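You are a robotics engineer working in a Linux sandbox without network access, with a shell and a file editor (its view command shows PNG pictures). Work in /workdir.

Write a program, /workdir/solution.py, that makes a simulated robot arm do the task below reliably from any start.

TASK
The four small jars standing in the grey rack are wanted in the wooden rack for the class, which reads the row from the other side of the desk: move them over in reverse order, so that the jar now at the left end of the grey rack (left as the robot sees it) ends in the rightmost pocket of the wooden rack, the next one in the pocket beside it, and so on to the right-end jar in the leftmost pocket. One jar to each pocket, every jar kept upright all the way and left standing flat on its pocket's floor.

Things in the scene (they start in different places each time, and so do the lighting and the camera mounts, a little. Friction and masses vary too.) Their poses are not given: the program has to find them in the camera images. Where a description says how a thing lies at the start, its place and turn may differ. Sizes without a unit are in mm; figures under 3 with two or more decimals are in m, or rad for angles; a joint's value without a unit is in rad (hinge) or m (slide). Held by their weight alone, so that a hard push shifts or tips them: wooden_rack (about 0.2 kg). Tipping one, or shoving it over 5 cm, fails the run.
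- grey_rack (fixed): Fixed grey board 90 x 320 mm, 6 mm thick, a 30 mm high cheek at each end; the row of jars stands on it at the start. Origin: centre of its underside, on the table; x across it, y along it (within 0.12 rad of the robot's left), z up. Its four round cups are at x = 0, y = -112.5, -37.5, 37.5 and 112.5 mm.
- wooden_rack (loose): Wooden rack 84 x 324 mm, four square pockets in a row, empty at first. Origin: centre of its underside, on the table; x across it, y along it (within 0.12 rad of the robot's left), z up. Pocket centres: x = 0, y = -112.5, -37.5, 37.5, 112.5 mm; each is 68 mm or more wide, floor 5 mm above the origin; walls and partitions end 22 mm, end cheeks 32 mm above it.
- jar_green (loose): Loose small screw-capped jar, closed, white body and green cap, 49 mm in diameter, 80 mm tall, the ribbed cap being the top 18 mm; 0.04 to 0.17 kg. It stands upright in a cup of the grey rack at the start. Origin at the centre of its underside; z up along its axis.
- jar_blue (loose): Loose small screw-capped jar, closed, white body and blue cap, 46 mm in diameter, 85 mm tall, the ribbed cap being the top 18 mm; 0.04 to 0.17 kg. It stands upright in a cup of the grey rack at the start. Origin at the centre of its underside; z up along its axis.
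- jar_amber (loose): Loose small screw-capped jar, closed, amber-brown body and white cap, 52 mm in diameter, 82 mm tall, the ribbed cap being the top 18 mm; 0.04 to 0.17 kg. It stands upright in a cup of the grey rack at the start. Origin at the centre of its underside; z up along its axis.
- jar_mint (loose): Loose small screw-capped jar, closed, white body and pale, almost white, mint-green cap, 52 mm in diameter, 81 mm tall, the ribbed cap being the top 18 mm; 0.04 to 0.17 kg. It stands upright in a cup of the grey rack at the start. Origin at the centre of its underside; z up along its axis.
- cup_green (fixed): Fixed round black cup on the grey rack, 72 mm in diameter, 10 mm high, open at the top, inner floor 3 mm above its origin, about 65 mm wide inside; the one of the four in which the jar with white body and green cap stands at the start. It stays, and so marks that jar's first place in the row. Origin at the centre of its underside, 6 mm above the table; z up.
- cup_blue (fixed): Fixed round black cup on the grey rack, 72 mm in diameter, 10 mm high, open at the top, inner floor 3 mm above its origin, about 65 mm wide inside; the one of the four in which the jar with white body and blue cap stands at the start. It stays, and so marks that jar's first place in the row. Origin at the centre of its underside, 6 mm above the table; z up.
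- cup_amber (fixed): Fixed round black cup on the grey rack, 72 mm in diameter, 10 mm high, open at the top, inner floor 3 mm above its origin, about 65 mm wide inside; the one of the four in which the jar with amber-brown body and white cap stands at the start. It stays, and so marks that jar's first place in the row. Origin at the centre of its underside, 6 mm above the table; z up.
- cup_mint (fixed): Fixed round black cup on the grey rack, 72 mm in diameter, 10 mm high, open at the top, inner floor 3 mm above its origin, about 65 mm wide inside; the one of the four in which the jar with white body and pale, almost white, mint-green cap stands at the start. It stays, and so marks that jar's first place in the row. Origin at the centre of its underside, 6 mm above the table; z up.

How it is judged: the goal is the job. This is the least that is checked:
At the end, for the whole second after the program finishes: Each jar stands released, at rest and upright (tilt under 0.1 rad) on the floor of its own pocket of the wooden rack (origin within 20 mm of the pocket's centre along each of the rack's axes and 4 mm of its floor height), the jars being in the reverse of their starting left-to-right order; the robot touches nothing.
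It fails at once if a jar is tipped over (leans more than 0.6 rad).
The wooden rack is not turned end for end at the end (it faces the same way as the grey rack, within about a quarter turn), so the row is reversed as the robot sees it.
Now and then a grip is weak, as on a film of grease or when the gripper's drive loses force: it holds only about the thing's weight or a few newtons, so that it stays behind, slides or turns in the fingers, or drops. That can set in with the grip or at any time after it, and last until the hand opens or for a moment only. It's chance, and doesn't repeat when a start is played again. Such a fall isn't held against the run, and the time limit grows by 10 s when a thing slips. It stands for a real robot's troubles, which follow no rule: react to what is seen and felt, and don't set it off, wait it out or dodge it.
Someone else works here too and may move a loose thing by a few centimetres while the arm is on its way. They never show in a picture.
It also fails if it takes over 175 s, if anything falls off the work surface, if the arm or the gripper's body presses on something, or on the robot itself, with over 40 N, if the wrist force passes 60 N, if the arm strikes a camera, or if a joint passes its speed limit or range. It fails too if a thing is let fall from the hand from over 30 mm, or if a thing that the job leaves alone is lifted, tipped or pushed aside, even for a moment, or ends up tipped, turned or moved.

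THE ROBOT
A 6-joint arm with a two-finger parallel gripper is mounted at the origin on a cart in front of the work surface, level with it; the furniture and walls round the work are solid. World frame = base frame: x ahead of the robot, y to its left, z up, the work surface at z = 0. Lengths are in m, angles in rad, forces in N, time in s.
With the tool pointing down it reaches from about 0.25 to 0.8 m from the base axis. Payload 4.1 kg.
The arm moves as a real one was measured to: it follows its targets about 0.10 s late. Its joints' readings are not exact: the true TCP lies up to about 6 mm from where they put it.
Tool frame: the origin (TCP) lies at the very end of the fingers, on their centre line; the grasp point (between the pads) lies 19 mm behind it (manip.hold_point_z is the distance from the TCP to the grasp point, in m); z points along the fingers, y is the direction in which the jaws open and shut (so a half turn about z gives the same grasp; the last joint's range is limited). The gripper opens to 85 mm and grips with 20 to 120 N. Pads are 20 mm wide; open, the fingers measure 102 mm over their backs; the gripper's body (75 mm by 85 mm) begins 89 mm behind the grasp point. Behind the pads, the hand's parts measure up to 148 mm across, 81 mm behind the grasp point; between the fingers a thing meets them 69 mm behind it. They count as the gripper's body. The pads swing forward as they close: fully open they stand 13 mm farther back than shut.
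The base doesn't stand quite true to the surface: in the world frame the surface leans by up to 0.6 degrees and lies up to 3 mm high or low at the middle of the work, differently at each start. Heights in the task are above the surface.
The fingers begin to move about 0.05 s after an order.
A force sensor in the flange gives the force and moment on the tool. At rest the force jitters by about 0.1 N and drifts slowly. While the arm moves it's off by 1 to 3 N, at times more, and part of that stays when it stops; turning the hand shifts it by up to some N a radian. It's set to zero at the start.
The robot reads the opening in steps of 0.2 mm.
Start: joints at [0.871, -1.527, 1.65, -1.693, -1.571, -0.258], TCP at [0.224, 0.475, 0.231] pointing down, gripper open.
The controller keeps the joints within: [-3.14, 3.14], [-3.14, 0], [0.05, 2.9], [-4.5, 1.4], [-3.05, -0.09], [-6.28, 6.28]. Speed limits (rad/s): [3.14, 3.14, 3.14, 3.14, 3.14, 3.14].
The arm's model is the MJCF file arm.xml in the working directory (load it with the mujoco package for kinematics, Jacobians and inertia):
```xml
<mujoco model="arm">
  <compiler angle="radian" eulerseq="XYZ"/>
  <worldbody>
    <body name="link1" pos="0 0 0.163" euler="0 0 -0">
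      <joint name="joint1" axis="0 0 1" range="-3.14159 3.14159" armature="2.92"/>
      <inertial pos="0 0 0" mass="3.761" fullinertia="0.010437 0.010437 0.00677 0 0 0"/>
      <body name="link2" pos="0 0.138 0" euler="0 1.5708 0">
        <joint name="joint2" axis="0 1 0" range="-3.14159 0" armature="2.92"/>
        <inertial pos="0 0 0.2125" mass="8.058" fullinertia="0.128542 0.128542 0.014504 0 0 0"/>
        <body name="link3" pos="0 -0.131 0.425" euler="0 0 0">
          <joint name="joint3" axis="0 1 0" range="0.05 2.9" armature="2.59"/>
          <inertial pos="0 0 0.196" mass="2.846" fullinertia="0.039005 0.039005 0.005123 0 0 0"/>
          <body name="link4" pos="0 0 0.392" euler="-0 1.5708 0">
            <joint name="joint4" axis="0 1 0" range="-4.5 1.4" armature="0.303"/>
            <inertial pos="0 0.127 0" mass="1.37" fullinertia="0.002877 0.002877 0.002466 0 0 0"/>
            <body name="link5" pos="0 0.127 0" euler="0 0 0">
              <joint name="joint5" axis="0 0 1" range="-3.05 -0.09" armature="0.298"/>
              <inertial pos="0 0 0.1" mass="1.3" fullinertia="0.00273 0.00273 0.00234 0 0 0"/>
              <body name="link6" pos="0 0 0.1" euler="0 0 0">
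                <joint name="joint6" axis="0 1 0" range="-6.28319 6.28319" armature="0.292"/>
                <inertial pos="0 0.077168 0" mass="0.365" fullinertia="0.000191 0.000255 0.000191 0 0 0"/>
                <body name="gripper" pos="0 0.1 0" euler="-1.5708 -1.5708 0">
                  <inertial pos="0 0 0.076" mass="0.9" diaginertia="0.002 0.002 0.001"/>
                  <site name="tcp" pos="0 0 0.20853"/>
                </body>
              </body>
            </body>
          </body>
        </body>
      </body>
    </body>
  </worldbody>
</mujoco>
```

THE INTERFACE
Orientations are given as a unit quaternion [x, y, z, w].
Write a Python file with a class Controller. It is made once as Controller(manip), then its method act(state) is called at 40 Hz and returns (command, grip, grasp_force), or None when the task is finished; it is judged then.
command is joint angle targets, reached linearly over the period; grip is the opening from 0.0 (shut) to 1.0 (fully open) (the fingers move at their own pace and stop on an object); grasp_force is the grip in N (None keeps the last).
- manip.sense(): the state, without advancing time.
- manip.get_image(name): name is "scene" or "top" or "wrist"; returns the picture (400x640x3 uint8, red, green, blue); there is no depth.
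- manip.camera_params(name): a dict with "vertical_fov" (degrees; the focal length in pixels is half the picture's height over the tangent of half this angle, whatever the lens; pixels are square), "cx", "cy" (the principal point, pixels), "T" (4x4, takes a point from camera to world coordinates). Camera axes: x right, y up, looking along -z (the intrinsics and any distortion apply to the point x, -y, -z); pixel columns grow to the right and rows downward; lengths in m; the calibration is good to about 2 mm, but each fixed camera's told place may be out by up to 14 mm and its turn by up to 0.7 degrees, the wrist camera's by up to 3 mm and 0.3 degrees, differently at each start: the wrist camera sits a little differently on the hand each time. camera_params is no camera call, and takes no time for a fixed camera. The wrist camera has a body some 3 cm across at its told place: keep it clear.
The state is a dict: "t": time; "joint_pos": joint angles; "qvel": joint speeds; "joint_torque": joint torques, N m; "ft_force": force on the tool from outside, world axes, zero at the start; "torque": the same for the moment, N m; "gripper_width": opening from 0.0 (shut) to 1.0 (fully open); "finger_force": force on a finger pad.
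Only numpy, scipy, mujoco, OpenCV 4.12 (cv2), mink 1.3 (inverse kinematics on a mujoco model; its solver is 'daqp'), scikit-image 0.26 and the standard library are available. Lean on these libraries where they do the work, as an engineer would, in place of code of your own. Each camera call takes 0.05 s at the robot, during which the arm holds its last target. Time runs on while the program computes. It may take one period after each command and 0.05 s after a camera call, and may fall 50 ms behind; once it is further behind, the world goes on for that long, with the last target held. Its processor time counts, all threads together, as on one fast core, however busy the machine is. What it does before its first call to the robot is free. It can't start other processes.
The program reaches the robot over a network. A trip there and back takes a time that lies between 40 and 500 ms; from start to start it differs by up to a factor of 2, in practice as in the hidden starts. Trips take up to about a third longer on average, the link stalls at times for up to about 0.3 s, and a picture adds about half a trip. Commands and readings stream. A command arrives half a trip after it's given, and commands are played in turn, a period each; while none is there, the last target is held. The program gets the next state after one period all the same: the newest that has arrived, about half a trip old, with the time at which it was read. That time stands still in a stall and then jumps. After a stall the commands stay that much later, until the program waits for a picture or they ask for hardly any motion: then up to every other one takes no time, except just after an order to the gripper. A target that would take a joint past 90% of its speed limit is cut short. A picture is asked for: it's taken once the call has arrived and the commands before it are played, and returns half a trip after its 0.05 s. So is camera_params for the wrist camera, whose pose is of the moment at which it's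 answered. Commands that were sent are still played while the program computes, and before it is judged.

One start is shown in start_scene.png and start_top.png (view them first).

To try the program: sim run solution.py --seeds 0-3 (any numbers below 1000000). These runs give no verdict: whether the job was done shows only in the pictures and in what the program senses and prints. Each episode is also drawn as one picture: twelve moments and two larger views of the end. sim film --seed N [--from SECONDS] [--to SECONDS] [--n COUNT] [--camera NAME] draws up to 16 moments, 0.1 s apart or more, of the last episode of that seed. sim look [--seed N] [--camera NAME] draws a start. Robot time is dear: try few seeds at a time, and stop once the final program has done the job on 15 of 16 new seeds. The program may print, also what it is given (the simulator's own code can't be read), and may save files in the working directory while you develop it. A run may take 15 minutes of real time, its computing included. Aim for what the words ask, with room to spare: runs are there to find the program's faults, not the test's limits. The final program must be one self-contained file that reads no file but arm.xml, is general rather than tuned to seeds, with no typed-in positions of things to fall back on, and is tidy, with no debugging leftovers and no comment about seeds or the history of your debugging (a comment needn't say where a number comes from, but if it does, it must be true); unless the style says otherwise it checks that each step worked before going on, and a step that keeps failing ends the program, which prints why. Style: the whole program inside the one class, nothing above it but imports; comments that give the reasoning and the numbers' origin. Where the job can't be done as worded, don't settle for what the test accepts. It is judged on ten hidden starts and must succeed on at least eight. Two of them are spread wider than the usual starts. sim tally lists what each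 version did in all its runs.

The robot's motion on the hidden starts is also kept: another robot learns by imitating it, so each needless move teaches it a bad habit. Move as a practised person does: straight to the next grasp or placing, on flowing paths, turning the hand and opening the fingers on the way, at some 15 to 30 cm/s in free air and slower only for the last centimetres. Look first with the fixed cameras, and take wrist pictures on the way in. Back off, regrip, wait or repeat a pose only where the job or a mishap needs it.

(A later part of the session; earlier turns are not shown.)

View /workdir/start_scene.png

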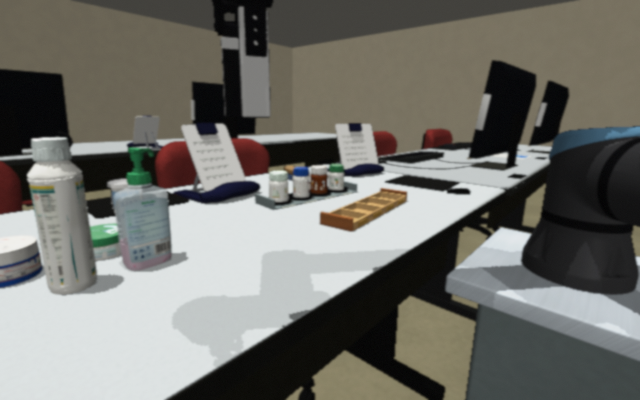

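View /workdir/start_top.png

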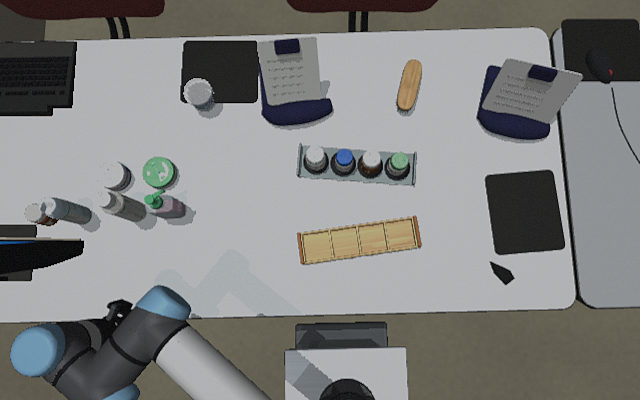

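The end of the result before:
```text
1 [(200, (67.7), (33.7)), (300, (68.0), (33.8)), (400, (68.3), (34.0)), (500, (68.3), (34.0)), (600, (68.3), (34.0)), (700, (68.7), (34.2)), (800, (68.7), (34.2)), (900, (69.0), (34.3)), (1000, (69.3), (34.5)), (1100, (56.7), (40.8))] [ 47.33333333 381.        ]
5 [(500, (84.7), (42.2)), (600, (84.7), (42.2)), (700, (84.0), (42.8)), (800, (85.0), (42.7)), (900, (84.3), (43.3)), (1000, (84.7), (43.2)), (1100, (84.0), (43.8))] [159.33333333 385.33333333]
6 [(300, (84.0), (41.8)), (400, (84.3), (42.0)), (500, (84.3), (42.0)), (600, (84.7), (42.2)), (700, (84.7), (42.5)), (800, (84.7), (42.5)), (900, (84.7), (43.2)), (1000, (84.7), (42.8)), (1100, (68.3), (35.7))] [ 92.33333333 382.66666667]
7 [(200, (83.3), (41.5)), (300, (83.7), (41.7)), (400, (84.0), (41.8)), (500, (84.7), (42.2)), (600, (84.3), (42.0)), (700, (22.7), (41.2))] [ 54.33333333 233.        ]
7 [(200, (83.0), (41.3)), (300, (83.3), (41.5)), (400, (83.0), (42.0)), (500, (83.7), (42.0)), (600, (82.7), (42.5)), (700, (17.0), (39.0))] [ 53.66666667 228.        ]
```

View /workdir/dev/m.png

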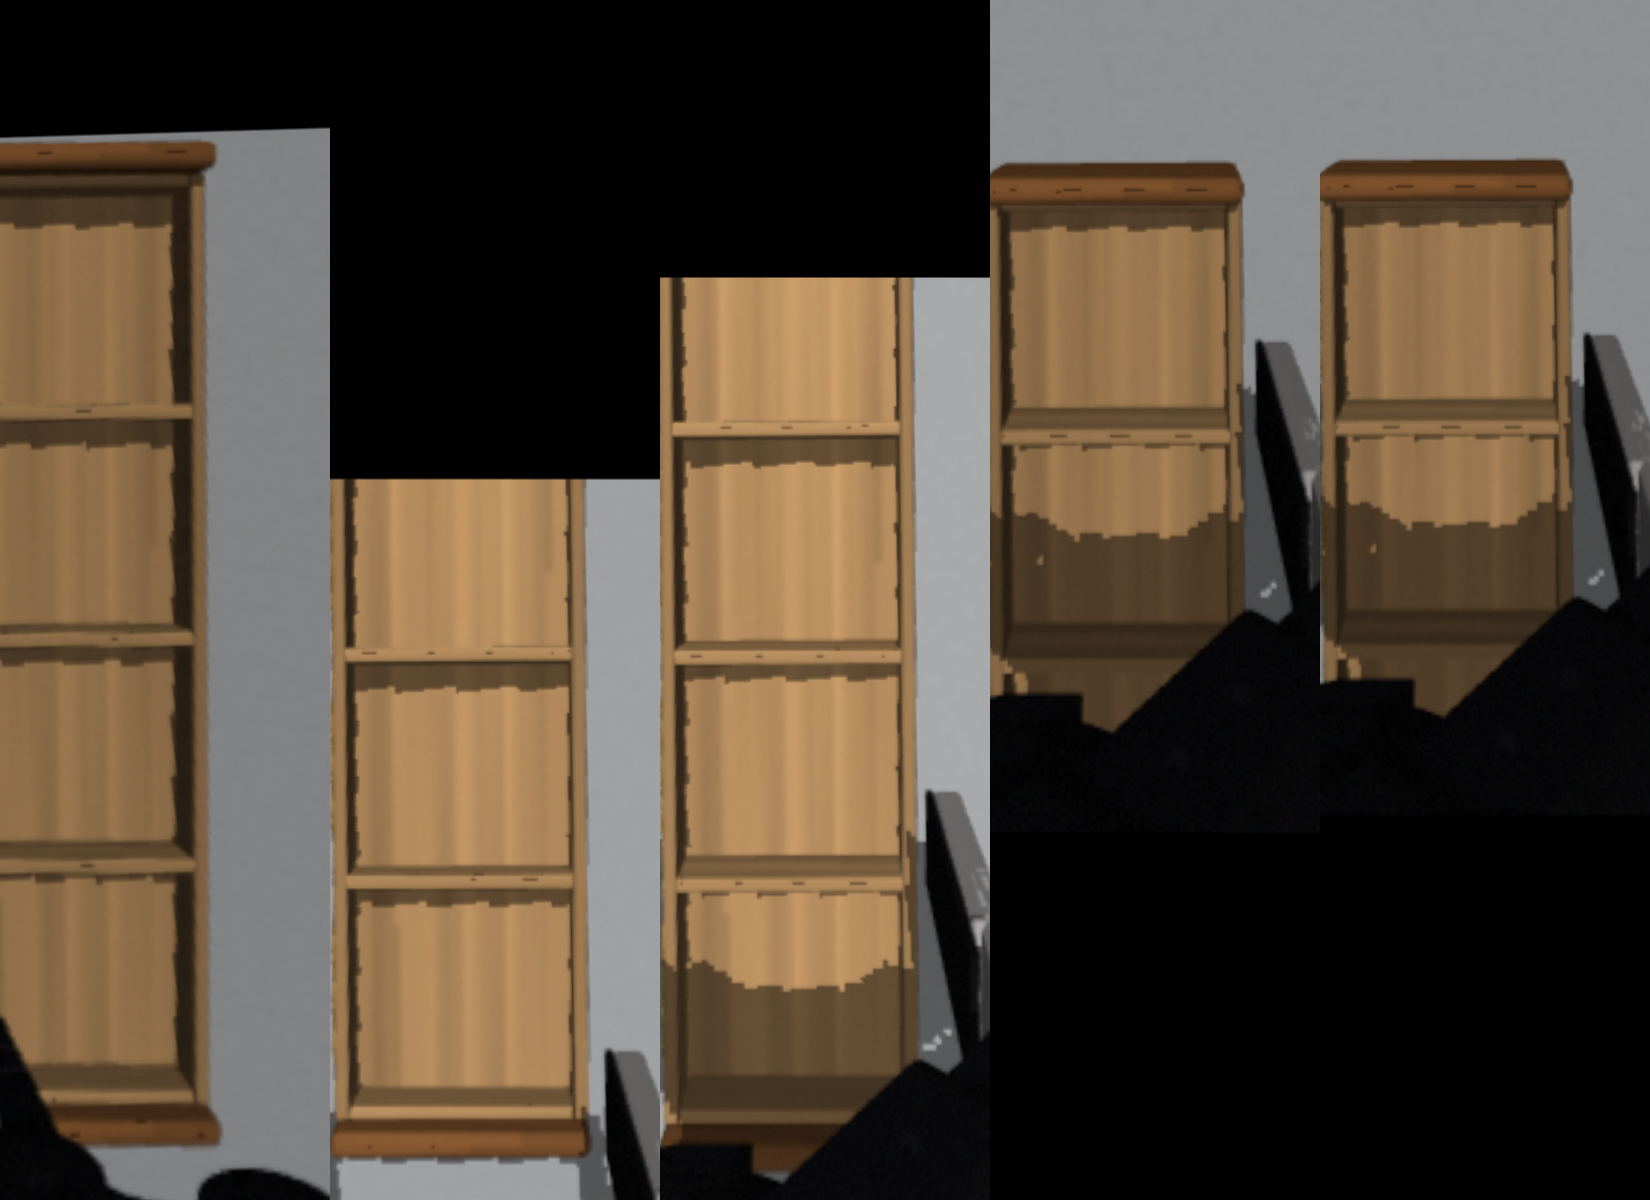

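```bash
cd /workdir; cat > solution.py <<'E'
from types import SimpleNamespace

import cv2
import mink
import mujoco
import numpy as np
from scipy.interpolate import BSpline
from scipy.spatial.transform import Rotation


class Controller:
    PERIOD = 0.025
    STROKE = 0.085
    UP = np.array([0.0, 0.0, 1.0])
    ROW = np.array([0.1125, 0.0375, -0.0375, -0.1125])
    CUP_FLOOR = 0.009
    POCKET_FLOOR = 0.005
    SIZES = {"blue": (0.023, 0.085, 0.0215), "green": (0.0245, 0.080, 0.0225), "white": (0.026, 0.0815, 0.024)}
    GRIP_FORCE = 20.0
    GRIP_DEPTH = 0.038
    HOVER = 0.125
    CARRY = 0.058
    SPEED = 0.28
    ACCEL = 0.9

    def __init__(self, manip):
        self.manip = manip
        model = mujoco.MjModel.from_xml_path("arm.xml")
        self.arm = mink.Configuration(model)
        self.scratch = mink.Configuration(model)
        self.task = mink.FrameTask("tcp", "site", 1.0, 1.0)
        self.grip = 1.0
        self.script = self._job()

    def act(self, state):
        self.state = state
        try:
            next(self.script)
        except StopIteration:
            return None
        except RuntimeError as why:
            print("Stopped:", why)
            return None
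        return self.arm.q, self.grip, self.GRIP_FORCE

    def _job(self):
        self._survey()
        for k, jar in enumerate(self.jars):
            rot = self._down(self.grey[3])
            goal = np.array([*jar.base[:2], self.HOVER])
            if k == 0:
                via = [[self.pos[0] + 0.05, min(0.33, 0.5 * (self.pos[1] + goal[1])), self.pos[2]], goal + 0.08 * self.UP]
            else:
                via = [[*self.pos[:2], 0.10], [*self.pos[:2], 0.135], [*(0.7 * self.pos + 0.3 * goal)[:2], 0.135]]
            yield from self._move([*via, goal], rot)
            view = yield from self._look()
            base, score = self._fit_jar(view, jar, jar.base, 0.03)
            print(k, jar.cap, "jar", base - jar.base, score)
            if k == 0:
                shift = base - jar.base
                self.wood[:3] += shift
                self.grey[:3] += shift
                for j in self.jars:
                    j.base = j.base + shift
            jar.base = base
            print(" rack", self._fit_wood(view), self.wood)
            yield from self._move([base + 0.1 * self.UP, base + (jar.height - self.GRIP_DEPTH) * self.UP], speed=0.18)
            self.grip = 0.0
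            for _ in range(80):
                yield
                if self.state["finger_force"] > 0.7 * self.GRIP_FORCE:
                    break
            hang = jar.height - self.GRIP_DEPTH
            goal = self._on(self.wood, [0, jar.pocket, self.CARRY + hang])
            yield from self._move(self._carry_path(jar, goal), self._down(self.wood[3]))
            view = yield from self._look()
            held, score = self._fit_held(view, jar)
            print(" rack", self._fit_wood(view), self.wood, "held", held + hang * self.UP, score, self.state["gripper_width"] * 85)
            goal = self._on(self.wood, [0, jar.pocket, self.POCKET_FLOOR]) - held
            yield from self._move([goal + 0.04 * self.UP, goal + 0.010 * self.UP], self._down(self.wood[3]), speed=0.12)
            f0 = self.state["ft_force"][2]
            hit = yield from self._move([goal - 0.012 * self.UP], speed=0.01, until=lambda: self.state["ft_force"][2] - f0 > 4)
            felt = self._tool(self.state["joint_pos"])[:3, 3]
            print(" touch", hit, felt - goal)
            yield from self._move([felt])
            self.grip = 1.0
            for _ in range(80):
                yield
                if self.state["gripper_width"] * self.STROKE > 2 * jar.radius + 0.008:
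                    break
            jar.base = goal + held
        yield from self._move([[*self.pos[:2], 0.10], [*self.pos[:2], 0.17], self._on(self.wood, [0, 0, 0.21])])
        view = yield from self._look()
        for jar in self.jars:
            base, score = self._fit_jar(view, jar, jar.base, 0.02)
            print("final", base - self._on(self.wood, [0, jar.pocket, 0.005]), score)

    # ---------------------------------------------------------------- motion

    def _tool(self, joints):
        self.scratch.update(np.asarray(joints))
        return self.scratch.get_transform_frame_to_world("tcp", "site").as_matrix()

    @staticmethod
    def _down(yaw):
        c, s = np.cos(yaw), np.sin(yaw)
        return np.array([[-s, c, 0], [c, s, 0], [0, 0, -1.0]])

    @staticmethod
    def _on(rack, points):
        rack, p = np.asarray(rack), np.asarray(points, float)
        c, s = np.cos(rack[..., 3]), np.sin(rack[..., 3])
        return np.stack([rack[..., 0] + c * p[..., 0] - s * p[..., 1],
                         rack[..., 1] + s * p[..., 0] + c * p[..., 1],
                         rack[..., 2] + p[..., 2]], -1)

    def _curve(self, points):
        points = np.array([self.pos, *points], float)
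        order = min(2, len(points) - 1)
        knots = np.r_[np.zeros(order), np.linspace(0, 1, len(points) - order + 1), np.ones(order)]
        return BSpline(knots, points, order)(np.linspace(0, 1, 160))

    def _carry_path(self, jar, goal):
        start = self.pos
        top = np.array([*start[:2], goal[2] + 0.014])
        others = np.array([j.base[:2] for j in self.jars if j is not jar])
        across = np.array([goal[0] - start[0], 0, 0])
        for out, into in ((0.35, 0.35), (0.6, 0.3), (0.3, 0.6), (0.8, 0.15), (0.15, 0.8)):
            points = [start + 0.03 * self.UP, top, top + out * across, goal - into * across, goal]
            gaps = np.linalg.norm(self._curve(points)[:, None, :2] - others, axis=2)
            if np.all(gaps.min(0) > np.minimum(0.07, gaps[[0, -1]].min(0) - 0.003)):
                return points
        print("over the top")
        high = goal[2] + 0.075
        return [[*start[:2], high - 0.04], [*start[:2], high], [*goal[:2], high], [*goal[:2], high - 0.04], goal]

    def _move(self, points, rot=None, speed=SPEED, until=None):
        path = self._curve(points)
        start = self.rot
        turn = Rotation.from_matrix((start if rot is None else rot) @ start.T).as_rotvec()
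        steps = np.diff(path, axis=0)
        ds = np.linalg.norm(steps, axis=1) + 1e-9
        s = np.r_[0, np.cumsum(ds)]
        bend = np.linalg.norm(np.diff(steps / ds[:, None], axis=0), axis=1) / ds[1:]
        speed = min(speed, 1.0 * s[-1] / (np.linalg.norm(turn) + 1e-9))
        limit = np.r_[0, np.minimum(speed ** 2, 1.5 * self.ACCEL / (bend + 1e-6)), 0]
        v = np.sqrt((limit + 2 * self.ACCEL * np.abs(s[:, None] - s)).min(1))
        t = np.r_[0, np.cumsum(2 * ds / (v[1:] + v[:-1]))]
        ticks = np.interp(np.arange(0, t[-1] + self.PERIOD, self.PERIOD), t, s)
        for done in np.cumsum(np.convolve(np.diff(ticks), np.ones(5) / 5)):
            u = done / s[-1]
            self.pos = np.array([np.interp(done, s, axis) for axis in path.T])
            self.rot = Rotation.from_rotvec(turn * u * u * (3 - 2 * u)).as_matrix() @ start
            self._solve(self.arm, self.pos, self.rot)
            yield
            if until and until():
                return True
        return False

    def _solve(self, arm, pos, rot, rounds=2):
        self.task.set_target(mink.SE3.from_rotation_and_translation(mink.SO3.from_matrix(rot), pos))
        for _ in range(rounds):
            arm.integrate_inplace(mink.solve_ik(arm, [self.task], 1.0, "daqp", 1e-6), 1.0)

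    # ---------------------------------------------------------------- vision

    def _picture(self, name):
        lens = self.lenses[name]
        rgb = self.manip.get_image(name).astype(np.float32)
        pose = self._tool(self.arm.q) @ self.mount if name == "wrist" else np.asarray(lens["T"])
        return self._view(rgb, pose, lens)

    @staticmethod
    def _view(rgb, pose, lens):
        red, blue = rgb[..., 0], rgb[..., 2]
        return SimpleNamespace(
            rgb=rgb, log=np.log(rgb + 12), pose=pose, centre=np.array([lens["cx"], lens["cy"]]),
            focal=0.5 * len(rgb) / np.tan(np.radians(lens["vertical_fov"]) / 2),
            wood=np.clip(((red - blue) / (red + blue + 10) - 0.08) / 0.14, 0, 1))

    def _look(self):
        for _ in range(2):
            yield
        return self._picture("wrist")

    @staticmethod
    def _project(view, points):
        p = (points - view.pose[:3, 3]) @ view.pose[:3, :3]
        return (view.centre + view.focal * p[..., :2] / p[..., 2:] * [-1, 1]).astype(np.float32)

    def _sample(self, view, layer, points):
        return cv2.remap(layer, self._project(view, points), None, cv2.INTER_LINEAR,
                         borderMode=cv2.BORDER_CONSTANT, borderValue=(np.nan,) * 4)

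    def _step(self, view, layer, inner, outer):
        return np.nan_to_num(self._sample(view, layer, inner) - self._sample(view, layer, outer))

    @staticmethod
    def _grid(*axes):
        spans = [np.arange(-round(reach / step), round(reach / step) + 1) * step if reach else [0.0] for reach, step in axes]
        return np.stack(np.meshgrid(*spans, indexing="ij"), -1).reshape(-1, len(axes))

    def _find_rack(self, view, layer, pattern):
        cell = 0.003
        x, y = np.meshgrid(np.arange(0.2, 0.86, cell), np.arange(-0.58, 0.58, cell), indexing="ij")
        plan = np.nan_to_num(self._sample(view, layer, np.stack([x, y, np.full_like(x, 0.02)], -1)))
        a, b = np.mgrid[-26:27, -62:63] * cell
        best, rack = -1, None
        for yaw in np.arange(-0.24, 0.241, 0.02):
            c, s = np.cos(yaw), np.sin(yaw)
            template = pattern(c * a + s * b, c * b - s * a).astype(np.float32)
            _, score, _, (j, i) = cv2.minMaxLoc(cv2.matchTemplate(plan, template, cv2.TM_CCOEFF_NORMED))
            if score > best:
                best, rack = score, np.array([x[i + 26, 0], y[0, j + 62], 0.0, yaw])
        return rack, best

    def _grey_pattern(self, x, y):
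        r = np.hypot(x[..., None], y[..., None] - self.ROW).min(-1)
        return np.select([r < 0.022, r < 0.036, (abs(x) < 0.045) & (abs(y) < 0.16)], [0.75, 0.15, 0.7], 1.0)

    @staticmethod
    def _wood_pattern(x, y):
        return (abs(x) < 0.042) & (abs(y) < 0.162)

    def _survey(self):
        self.lenses = {name: self.manip.camera_params(name) for name in ("top", "wrist")}
        self.arm.update(np.asarray(self.state["joint_pos"]))
        tool = self._tool(self.arm.q)
        self.pos, self.rot = tool[:3, 3], tool[:3, :3]
        self.mount = np.linalg.inv(tool) @ self.lenses["wrist"]["T"]
        view = self._picture("top")
        self.grey, a = self._find_rack(view, view.rgb.max(2), self._grey_pattern)
        self.wood, b = self._find_rack(view, view.wood, self._wood_pattern)
        print(self.grey, a, self.wood, b)
        bases = self._on(self.grey, [[0, y, self.CUP_FLOOR] for y in self.ROW])
        spots = bases[:, None] + 0.082 * self.UP + self._grid((0.009, 0.003), (0.009, 0.003), (0, 0))
        red, green, blue = np.median(self._sample(view, view.log, spots), axis=1).T
        caps = ["white"] * 4
        caps[np.argmax(blue - red)] = "blue"
        caps[np.argmax(green - np.maximum(red, blue))] = "green"
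        self.jars = [SimpleNamespace(cap=cap, radius=self.SIZES[cap][0], height=self.SIZES[cap][1], cap_radius=self.SIZES[cap][2], base=base, pocket=-y)
                     for cap, base, y in zip(caps, bases, self.ROW)]

    def _jar_scores(self, view, jar, base, shifts):
        eye = view.pose[:3, 3] - base
        facing = np.arctan2(eye[1], eye[0])
        side = np.arccos(min(1.0, jar.radius / np.hypot(*eye[:2])))
        rings = [(a, jar.cap_radius, jar.height - 0.001) for a in np.linspace(0.8, 2 * np.pi - 0.8, 36)]
        if side > 0.5:
            rings += [(a, jar.radius - 0.0005, 0.002) for a in np.linspace(-side, side, 16)]
            rings += [(a, jar.cap_radius, jar.height - 0.018) for a in np.linspace(-side, side, 10)]
            rings += [(a, jar.radius, z) for a in (-side, side) for z in np.linspace(0.01, 0.055, 5)]
        angle, radius, height = np.array(rings).T
        out = np.stack([np.cos(angle + facing), np.sin(angle + facing), 0 * angle], -1)
        points = base + shifts[:, None] + radius[:, None] * out + height[:, None] * self.UP
        gap = 1.3 * (eye[2] - height[:, None]) / view.focal * out
        contrast = np.abs(self._step(view, view.log, points - gap, points + gap)).max(2)
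        return (contrast / (contrast + 0.15)).mean(1)

    def _fit_jar(self, view, jar, base, reach):
        for span in ((reach, 0.0015), (0.002, 0.0005)):
            shifts = self._grid(span, span, (0, 0))
            scores = self._jar_scores(view, jar, base, shifts)
            base = base + shifts[scores.argmax()]
        return base, scores.max()

    def _fit_held(self, view, jar):
        base = self.pos - (jar.height - self.GRIP_DEPTH + 0.012) * self.UP
        for spans in (((0.003, 0.0015), (0.009, 0.001), (0.024, 0.002)), ((0.002, 0.0005), (0.002, 0.0005), (0.003, 0.0005))):
            shifts = self._grid(*spans)
            scores = self._jar_scores(view, jar, base, shifts)
            base = base + shifts[scores.argmax()]
        return base - self.pos, scores.max()

    def _wood_edges(self, view, racks, part):
        rack = racks.mean(0)
        eye = self._on([0, 0, 0, -rack[3]], view.pose[:3, 3] - rack[:3])
        racks = racks[:, None]
        across = np.linspace(-0.03, 0.03, 13)
        if part == "partitions":
            points = np.array([[x, y, 0.021] for y in (-0.075, 0, 0.075) for x in across])
            crest = self._on(racks, points)
            layer = np.ascontiguousarray(view.log[..., 0])
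            rise = np.minimum(*(self._step(view, layer, crest, self._on(racks, points + [0, y, 0])) for y in (-0.003, 0.003)))
            rise = np.maximum(rise, 0) * np.nan_to_num(self._sample(view, view.wood, crest))
            return (rise / (rise + 0.1)).sum(1)
        if part == "sides":
            points = np.array([[0.0415 * s, y, 0.0 if s * eye[0] > 0.042 else 0.020] for s in (-1, 1) for y in np.linspace(-0.145, 0.145, 40)])
            gap = np.sign(points) * [0.0015, 0, 0]
        else:
            points = np.array([[x, 0.162 * s, 0.0 if s * eye[1] > 0.162 else 0.029] for s in (-1, 1) for x in across])
            gap = np.sign(points) * [0, 0.0015, 0]
        return sum(np.maximum(0, self._step(view, view.wood, self._on(racks, points - g), self._on(racks, points + g))).sum(1)
                   for g in (gap, gap / 3)) / 2

    def _fit_wood(self, view):
        none = (0, 0)
        rack = self.wood
        for parts, spans in ((["sides"], ((0.06, 0.002), none, none, (0.2, 0.02))),
                             (["ends", "partitions"], (none, (0.055, 0.001), none, none)),
                             (["sides"], ((0.003, 0.0005), none, (0.008, 0.002), (0.02, 0.005))),
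                             (["ends", "partitions"], (none, (0.004, 0.0005), none, none)),
                             (["sides"], ((0.001, 0.00025), none, (0.002, 0.0005), (0.004, 0.002)))):
            shifts = self._grid(*spans)
            racks = np.c_[self._on(rack, shifts[:, :3]), rack[3] + shifts[:, 3]]
            rack = racks[sum(self._wood_edges(view, racks, part) for part in parts).argmax()]
        sides, ends, partitions = (float(self._wood_edges(view, rack[None], part)[0]) for part in ("sides", "ends", "partitions"))
        if sides > 18 and ends + partitions > 5:
            self.wood = rack
        return np.array([sides, ends, partitions]).round(1)
E
cat > dev/wrap.py <<'E'

import pickle
np.set_printoptions(precision=4,suppress=True,linewidth=160)
_Base=Controller
class Controller(_Base):
    def __init__(s,m):
        super().__init__(m); s.pics=[]; s.tr=[]
    def _picture(s,name):
        v=super()._picture(name); st=s.manip.sense()
        s.pics.append(dict(name=name,rgb=v.rgb.astype(np.uint8),pose=v.pose,lens=s.lenses[name],pos=s.pos.copy(),rot=s.rot.copy(),st=st,q=s.arm.q,
            wood=np.array(getattr(s,'wood',0)),grey=np.array(getattr(s,'grey',0)),jars=[dict(vars(j)) for j in getattr(s,'jars',[])]))
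        return v
    def act(s,st):
        try: r=super().act(st)
        except Exception:
            import traceback; print(traceback.format_exc()); r=None
        s.tr.append((st,s.pos.copy(),s.grip))
        if r is None or len(s.tr)%20==0:
            if not hasattr(s,'f'):
                n='dev/log_%d.pkl'%(s.lenses['top']['cx']*1000); print(n); s.f=open(n,'wb'); s.k=0
            pickle.dump((s.pics,s.tr[s.k:]),s.f); s.f.flush(); s.pics=[]; s.k=len(s.tr)
        return r
E
cat > dev/run.sh <<'E'
cd /workdir; cat solution.py dev/wrap.py $2 > dev/dbg.py; sim run dev/dbg.py --seeds $1 | tee -a dev/all.txt
E
cat > dev/t1.py <<'E'
import sys,pickle,time; sys.path.insert(0,'.')
from solution import *
np.set_printoptions(precision=4,suppress=True,linewidth=160)
for f in ['dev/p1_472.pkl','dev/p1_583.pkl']:
    L=pickle.load(open(f,'rb')); W=[l for l in L if l[0]=='wrist']
    class M:
        camera_params=lambda s,n: L[0][2] if n=='top' else W[0][2]
        get_image=lambda s,n: L[0][1]
    c=Controller(M()); c.state=W[0][3]; c._survey()
    for l,ks in zip(W[1:],[(0,1),(0,1),(1,2,3),(2,3),(),(),()]):
        t=time.process_time(); v=c._view(l[1].astype(np.float32),l[2]['T'],l[2])
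        print('wood',c._fit_wood(v),c.wood,round(time.process_time()-t,3))
        for k in ks:
            j=c.jars[k]; t=time.process_time(); b,s=c._fit_jar(v,j,j.base,.03); t=time.process_time()-t
            g=c._grid((.03,.0015),(.03,.0015),(0,0)); sc=c._jar_scores(v,j,j.base,g); far=np.linalg.norm(j.base+g-b,axis=1)>.006
            r0=j.cap_radius; rs=[]
            for r in np.arange(.02,.0261,.0005): j.cap_radius=r; rs.append((c._fit_jar(v,j,b,.003)[1],r))
            j.cap_radius=r0
            print('   ',k,j.cap,b,round(s,2),'2nd',sc[far].max().round(2),np.array(max(rs)),round(t,3))
E
python dev/t1.py
```

```text
[ 0.473  0.056  0.    -0.1  ] 0.675778865814209 [ 0.695 -0.286  0.    -0.24 ] 1.0
wood [0.4 0.  0. ] [ 0.695 -0.286  0.    -0.24 ] 0.044
    0 blue [0.4692 0.1609 0.009 ] 0.84 2nd 0.66 [0.862  0.0225] 0.023
    1 white [0.4657 0.0833 0.009 ] 0.78 2nd 0.53 [0.7794 0.024 ] 0.017
wood [0. 0. 0.] [ 0.695 -0.286  0.    -0.24 ] 0.039
    0 blue [0.4692 0.1609 0.009 ] 0.79 2nd 0.6 [0.832  0.0225] 0.017
    1 white [0.4657 0.0828 0.009 ] 0.65 2nd 0.49 [0.6686 0.0245] 0.019
wood [0.5 0.  0. ] [ 0.695 -0.286  0.    -0.24 ] 0.038
    1 white [0.4662 0.0853 0.009 ] 0.75 2nd 0.46 [0.8018 0.025 ] 0.009
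    2 green [0.4553 0.0117 0.009 ] 0.78 2nd 0.59 [0.7921 0.0235] 0.017
    3 white [ 0.4488 -0.0654  0.009 ] 0.63 2nd 0.54 [0.63   0.0245] 0.018
wood [0.5 0.  0.1] [ 0.695 -0.286  0.    -0.24 ] 0.04
    2 green [0.4573 0.0117 0.009 ] 0.79 2nd 0.61 [0.7953 0.0225] 0.008
    3 white [ 0.4493 -0.0644  0.009 ] 0.73 2nd 0.54 [0.7308 0.024 ] 0.017
wood [0.3 0.2 0. ] [ 0.695 -0.286  0.    -0.24 ] 0.039
wood [0. 0. 0.] [ 0.695 -0.286  0.    -0.24 ] 0.038
wood [0. 0. 0.] [ 0.695 -0.286  0.    -0.24 ] 0.036
[ 0.581 -0.094  0.     0.1  ] 0.6772892475128174 [ 0.578  0.239  0.    -0.24 ] 1.0
wood [1.7 0.1 0.1] [ 0.578  0.239  0.    -0.24 ] 0.037
    0 white [ 0.5803 -0.0026  0.009 ] 0.71 2nd 0.46 [0.7099 0.024 ] 0.02
    1 white [ 0.5878 -0.0837  0.009 ] 0.72 2nd 0.38 [0.7242 0.0235] 0.016
wood [1.9 0.1 0.3] [ 0.578  0.239  0.    -0.24 ] 0.037
    0 white [ 0.5808 -0.0031  0.009 ] 0.68 2nd 0.43 [0.6806 0.0245] 0.017
    1 white [ 0.5893 -0.0837  0.009 ] 0.48 2nd 0.41 [0.5226 0.023 ] 0.018
wood [0. 0. 0.] [ 0.578  0.239  0.    -0.24 ] 0.039
    1 white [ 0.5883 -0.0807  0.009 ] 0.7 2nd 0.41 [0.7351 0.025 ] 0.008
    2 green [ 0.5972 -0.1558  0.009 ] 0.72 2nd 0.47 [0.7431 0.0235] 0.016
    3 blue [ 0.6037 -0.2309  0.009 ] 0.64 2nd 0.52 [0.6363 0.0215] 0.016
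wood [0. 0. 0.] [ 0.578  0.239  0.    -0.24 ] 0.036
    2 green [ 0.5962 -0.1553  0.009 ] 0.74 2nd 0.47 [0.7492 0.022 ] 0.009
    3 blue [ 0.6042 -0.2309  0.009 ] 0.72 2nd 0.48 [0.7783 0.0225] 0.016
wood [2. 0. 1.] [ 0.578  0.239  0.    -0.24 ] 0.038
wood [1.9 0.  1.1] [ 0.578  0.239  0.    -0.24 ] 0.037
wood [0.6 0.6 0. ] [ 0.578  0.239  0.    -0.24 ] 0.039
```

```bash
cd /workdir; python - <<'E'
s=open('solution.py').read()
s=s.replace('''        best, rack = -1, None
''','''        window = a.shape[::-1]
        spread = np.sqrt(cv2.blur(plan ** 2, window) - cv2.blur(plan, window) ** 2 + 1e-3)[26:-26, 62:-62]
        best, rack = -1, None
''').replace('''            _, score, _, (j, i) = cv2.minMaxLoc(cv2.matchTemplate(plan, template, cv2.TM_CCOEFF_NORMED))
''','''            match = cv2.matchTemplate(plan, template, cv2.TM_CCOEFF) / (template.size * template.std() * spread)
            _, score, _, (j, i) = cv2.minMaxLoc(match)
''').replace("view.rgb.max(2), self","view.rgb.max(2) / 255, self").replace("0.0215)","0.0225)").replace("0.080, 0.0225","0.080, 0.023").replace("0.0815, 0.024)","0.0815, 0.0245)")
open('solution.py','w').write(s)
E
python dev/t1.py | grep -v '^    '; bash dev/run.sh 2-3
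```

```text
[ 0.473  0.056  0.    -0.1  ] 0.6675477027893066 [ 0.638  0.17   0.    -0.12 ] 0.9582442045211792
wood [61.8  2.2 10.9] [ 0.6251  0.159   0.008  -0.115 ] 0.048
wood [67.5  0.1 16.1] [ 0.6416  0.152   0.008  -0.115 ] 0.04
wood [36.8  8.9  3. ] [ 0.6413  0.1511  0.007  -0.113 ] 0.04
wood [19.9 11.6  1.1] [ 0.6415  0.151   0.006  -0.113 ] 0.041
wood [47.6 10.9 11.1] [ 0.6427  0.1524  0.0075 -0.111 ] 0.039
wood [64.   1.2 16.9] [ 0.6427  0.1524  0.008  -0.113 ] 0.04
wood [34.4 12.1  0.5] [ 0.6425  0.1509  0.0095 -0.11  ] 0.039
[ 0.581 -0.094  0.     0.1  ] 0.6681905388832092 [ 0.449  0.161  0.    -0.02 ] 0.9734392762184143
wood [41.8 10.9  4.1] [ 0.4564  0.1413  0.007  -0.027 ] 0.038
wood [40.9 11.2  2.3] [ 0.4569  0.1418  0.007  -0.029 ] 0.039
wood [4.7 9.2 0. ] [ 0.4569  0.1418  0.007  -0.029 ] 0.04
wood [0. 0. 0.] [ 0.4569  0.1418  0.007  -0.029 ] 0.04
wood [48.6 10.5  0.9] [ 0.4562  0.1428  0.009  -0.024 ] 0.042
wood [60.4  0.2  8.5] [ 0.4564  0.1403  0.008  -0.026 ] 0.042
wood [31.  12.2  0.8] [ 0.4572  0.1408  0.009  -0.022 ] 0.04
seed 2: ran (42.33 s, 0.56 s of it while the program computed)
  peaks (forces smoothed over 0.04 s; joint_speed as a share of its limit): {'wrist_N': 39.88, 'joint_speed': 0.3}; upsets: ['wooden_rack was moved 19 mm at 2.8 s']
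  printed:
    [ 0.473  0.056  0.    -0.1  ] 0.6675021648406982 [ 0.638  0.17   0.    -0.12 ] 0.9584785103797913
    dev/log_326692.pkl
    0 blue jar [-0.0145 -0.0065  0.    ] 0.820992
     rack [66.   0.  15.7] [ 0.6422  0.1517  0.007  -0.115 ]
     rack [42.1  0.  11.3] [ 0.6438  0.152   0.0075 -0.115 ] held [0.001  0.     0.0005] 0.76030326 43.2713700234192
     touch True [ 0.0001 -0.     -0.0062]
    1 white jar [ 0.0025 -0.002   0.    ] 0.7450672
     rack [47.2  7.4 10.7] [ 0.6407  0.1518  0.0065 -0.115 ]
     rack [44.6  0.  12. ] [ 0.6438  0.152   0.007  -0.11  ] held [ 0.001 -0.001 -0.006] 0.6935689 47.50644028103044
     touch True [-0.    -0.    -0.005]
    2 green jar [-0.001 -0.001  0.   ] 0.7822199
     rack [20.9 10.8  2.6] [ 0.6405  0.1503  0.0055 -0.108 ]
     rack [45.3  6.5 10.7] [ 0.6444  0.1514  0.0085 -0.11  ] held [ 0.0045 -0.0095 -0.0015] 0.3887788 0.0
     touch False [ 0.     -0.     -0.0084]
    3 white jar [ 0.002  -0.0015  0.    ] 0.7566204
     rack [11.5 10.6  0. ] [ 0.6444  0.1514  0.0085 -0.11  ]
     rack [23.4 11.1  0.1] [ 0.6451  0.1508  0.01   -0.11  ] held [ 0.001  -0.0005 -0.0005] 0.7795529 48.05884074941452
     touch True [-0.    -0.    -0.005]
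    final [-0.0014  0.0022 -0.0025] 0.7376605
    final [-0.0024  0.0007 -0.003 ] 0.7055468
    final [ 0.0143 -0.0114 -0.0015] 0.4255816
    final [ 0.     -0.0035  0.    ] 0.8382259
seed 3: ran (39.55 s, 0.57 s of it while the program computed)
  peaks (forces smoothed over 0.04 s; joint_speed as a share of its limit): {'wrist_N': 55.73, 'joint_speed': 0.3}; upsets: ['wooden_rack was moved 25 mm at 2.9 s']
  printed:
    [ 0.614 -0.061  0.     0.02 ] 0.6764814853668213 [ 0.47  -0.109  0.    -0.08 ] 0.9767165184020996
    dev/log_326692.pkl
    0 white jar [-0.0025  0.011   0.    ] 0.73450744
     rack [31.9 10.8  2.7] [ 0.4559 -0.077   0.003  -0.088 ]
     rack [42.4  0.   7.5] [ 0.4544 -0.0774  0.0035 -0.086 ] held [0.    0.    0.001] 0.7642057 47.50644028103044
     touch True [-0.      0.     -0.0057]
    1 blue jar [ 0.0015 -0.002   0.    ] 0.801269
     rack [47.3 11.8  3.9] [ 0.456 -0.076  0.003 -0.087]
     rack [46.1  0.1  5.4] [ 0.4548 -0.0779  0.004  -0.085 ] held [ 0.     -0.0015 -0.    ] 0.7277513 43.2713700234192
     touch True [ 0.     -0.0001 -0.0073]
    2 white jar [ 0.0025 -0.0015  0.    ] 0.5990613
     rack [49.6  2.1  8.8] [ 0.457  -0.0761  0.003  -0.085 ]
     rack [39.2 11.2  0. ] [ 0.4558 -0.0785  0.004  -0.083 ] held [0.0005 0.     0.001 ] 0.63063264 48.05884074941452
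     touch True [-0.0001 -0.     -0.0057]
    3 green jar [0.002 0.    0.   ] 0.75225574
     rack [32.8  5.7  7.8] [ 0.4579 -0.0767  0.003  -0.085 ]
     rack [20.5 13.   0. ] [ 0.4561 -0.078   0.0035 -0.087 ] held [0.0005 0.002  0.002 ] 0.6991325 45.84923887587822
     touch True [-0.0001 -0.     -0.0037]
    final [-0.0006  0.0001  0.    ] 0.6541847
    final [-0.0012  0.0011  0.0005] 0.79526716
    final [0.0006 0.0005 0.0005] 0.7136297
    final [-0.0005 -0.002   0.    ] 0.81229323
seed 2 drawn, picture: /workdir/pics/film_5_2.png
seed 3 drawn, picture: /workdir/pics/film_5_3.png
2 run
```

View /workdir/pics/film_5_2.png

```bash
cd /workdir; sed -i "s/s.lenses\['top'\]\['cx'\]\*1000/s.lenses['top']['T'][0,3]*1e6/" dev/wrap.py; cat > dev/lg.py <<'E'
import pickle,numpy as np,cv2,sys
sys.path.insert(0,'/workdir')
from solution import *
np.set_printoptions(precision=4,suppress=True,linewidth=160)
def load(n):
    f=open(n if str(n).endswith('pkl') else f'dev/log_{n}.pkl','rb'); P=[];T=[]
    try:
        while 1: a,b=pickle.load(f); P+=a; T+=b
    except EOFError: return P,T
C=Controller(None)
def trace(T,a,b,k=1):
    for st,p,g in T[::k]:
        if a<=st['t']<=b: print('%.3f'%st['t'],'cmd',(p*1000).round(1),'at',(C._tool(st['joint_pos'])[:3,3]*1000).round(1),'F',st['ft_force'].round(1),'g %.2f w %.1f ff %.1f'%(g,st['gripper_width']*85,st['finger_force']))
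def sheet(ims,cols=3,name='dev/m.png'):
    ims=list(ims); ims+=[ims[0]*0]*(-len(ims)%cols)
    cv2.imwrite(name,np.vstack([np.hstack(ims[i:i+cols]) for i in range(0,len(ims),cols)])[...,::-1])
E
cd /workdir; PYTHONPATH=dev python -c "
from lg import *
P,T=load(326692); trace(T,4,12.5,2); sheet([p['rgb'] for p in P[1:]])
for p in P: print(p['st']['t'],C._tool(p['st']['joint_pos'])[:3,3]-p['pos'])"
```

View /workdir/dev/m.png

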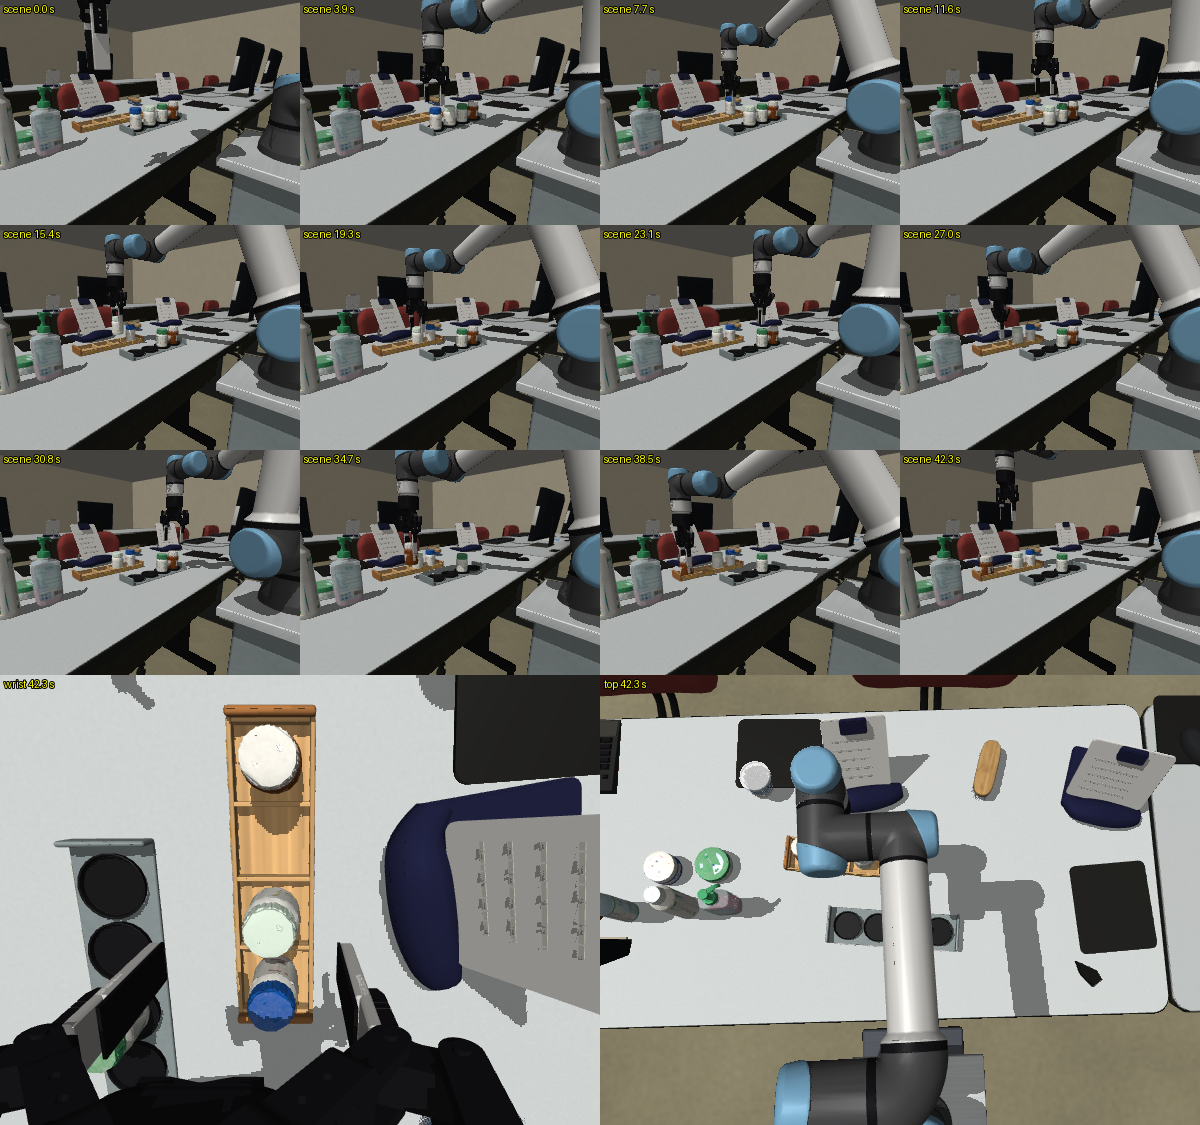

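```text
Traceback (most recent call last):
  File "<string>", line 2, in <module>
    from lg import *
  File "/workdir/dev/lg.py", line 1, in <module>
    import pickle,numpy as np,cv2,sys
ModuleNotFoundError: No module named 'cv2'
```

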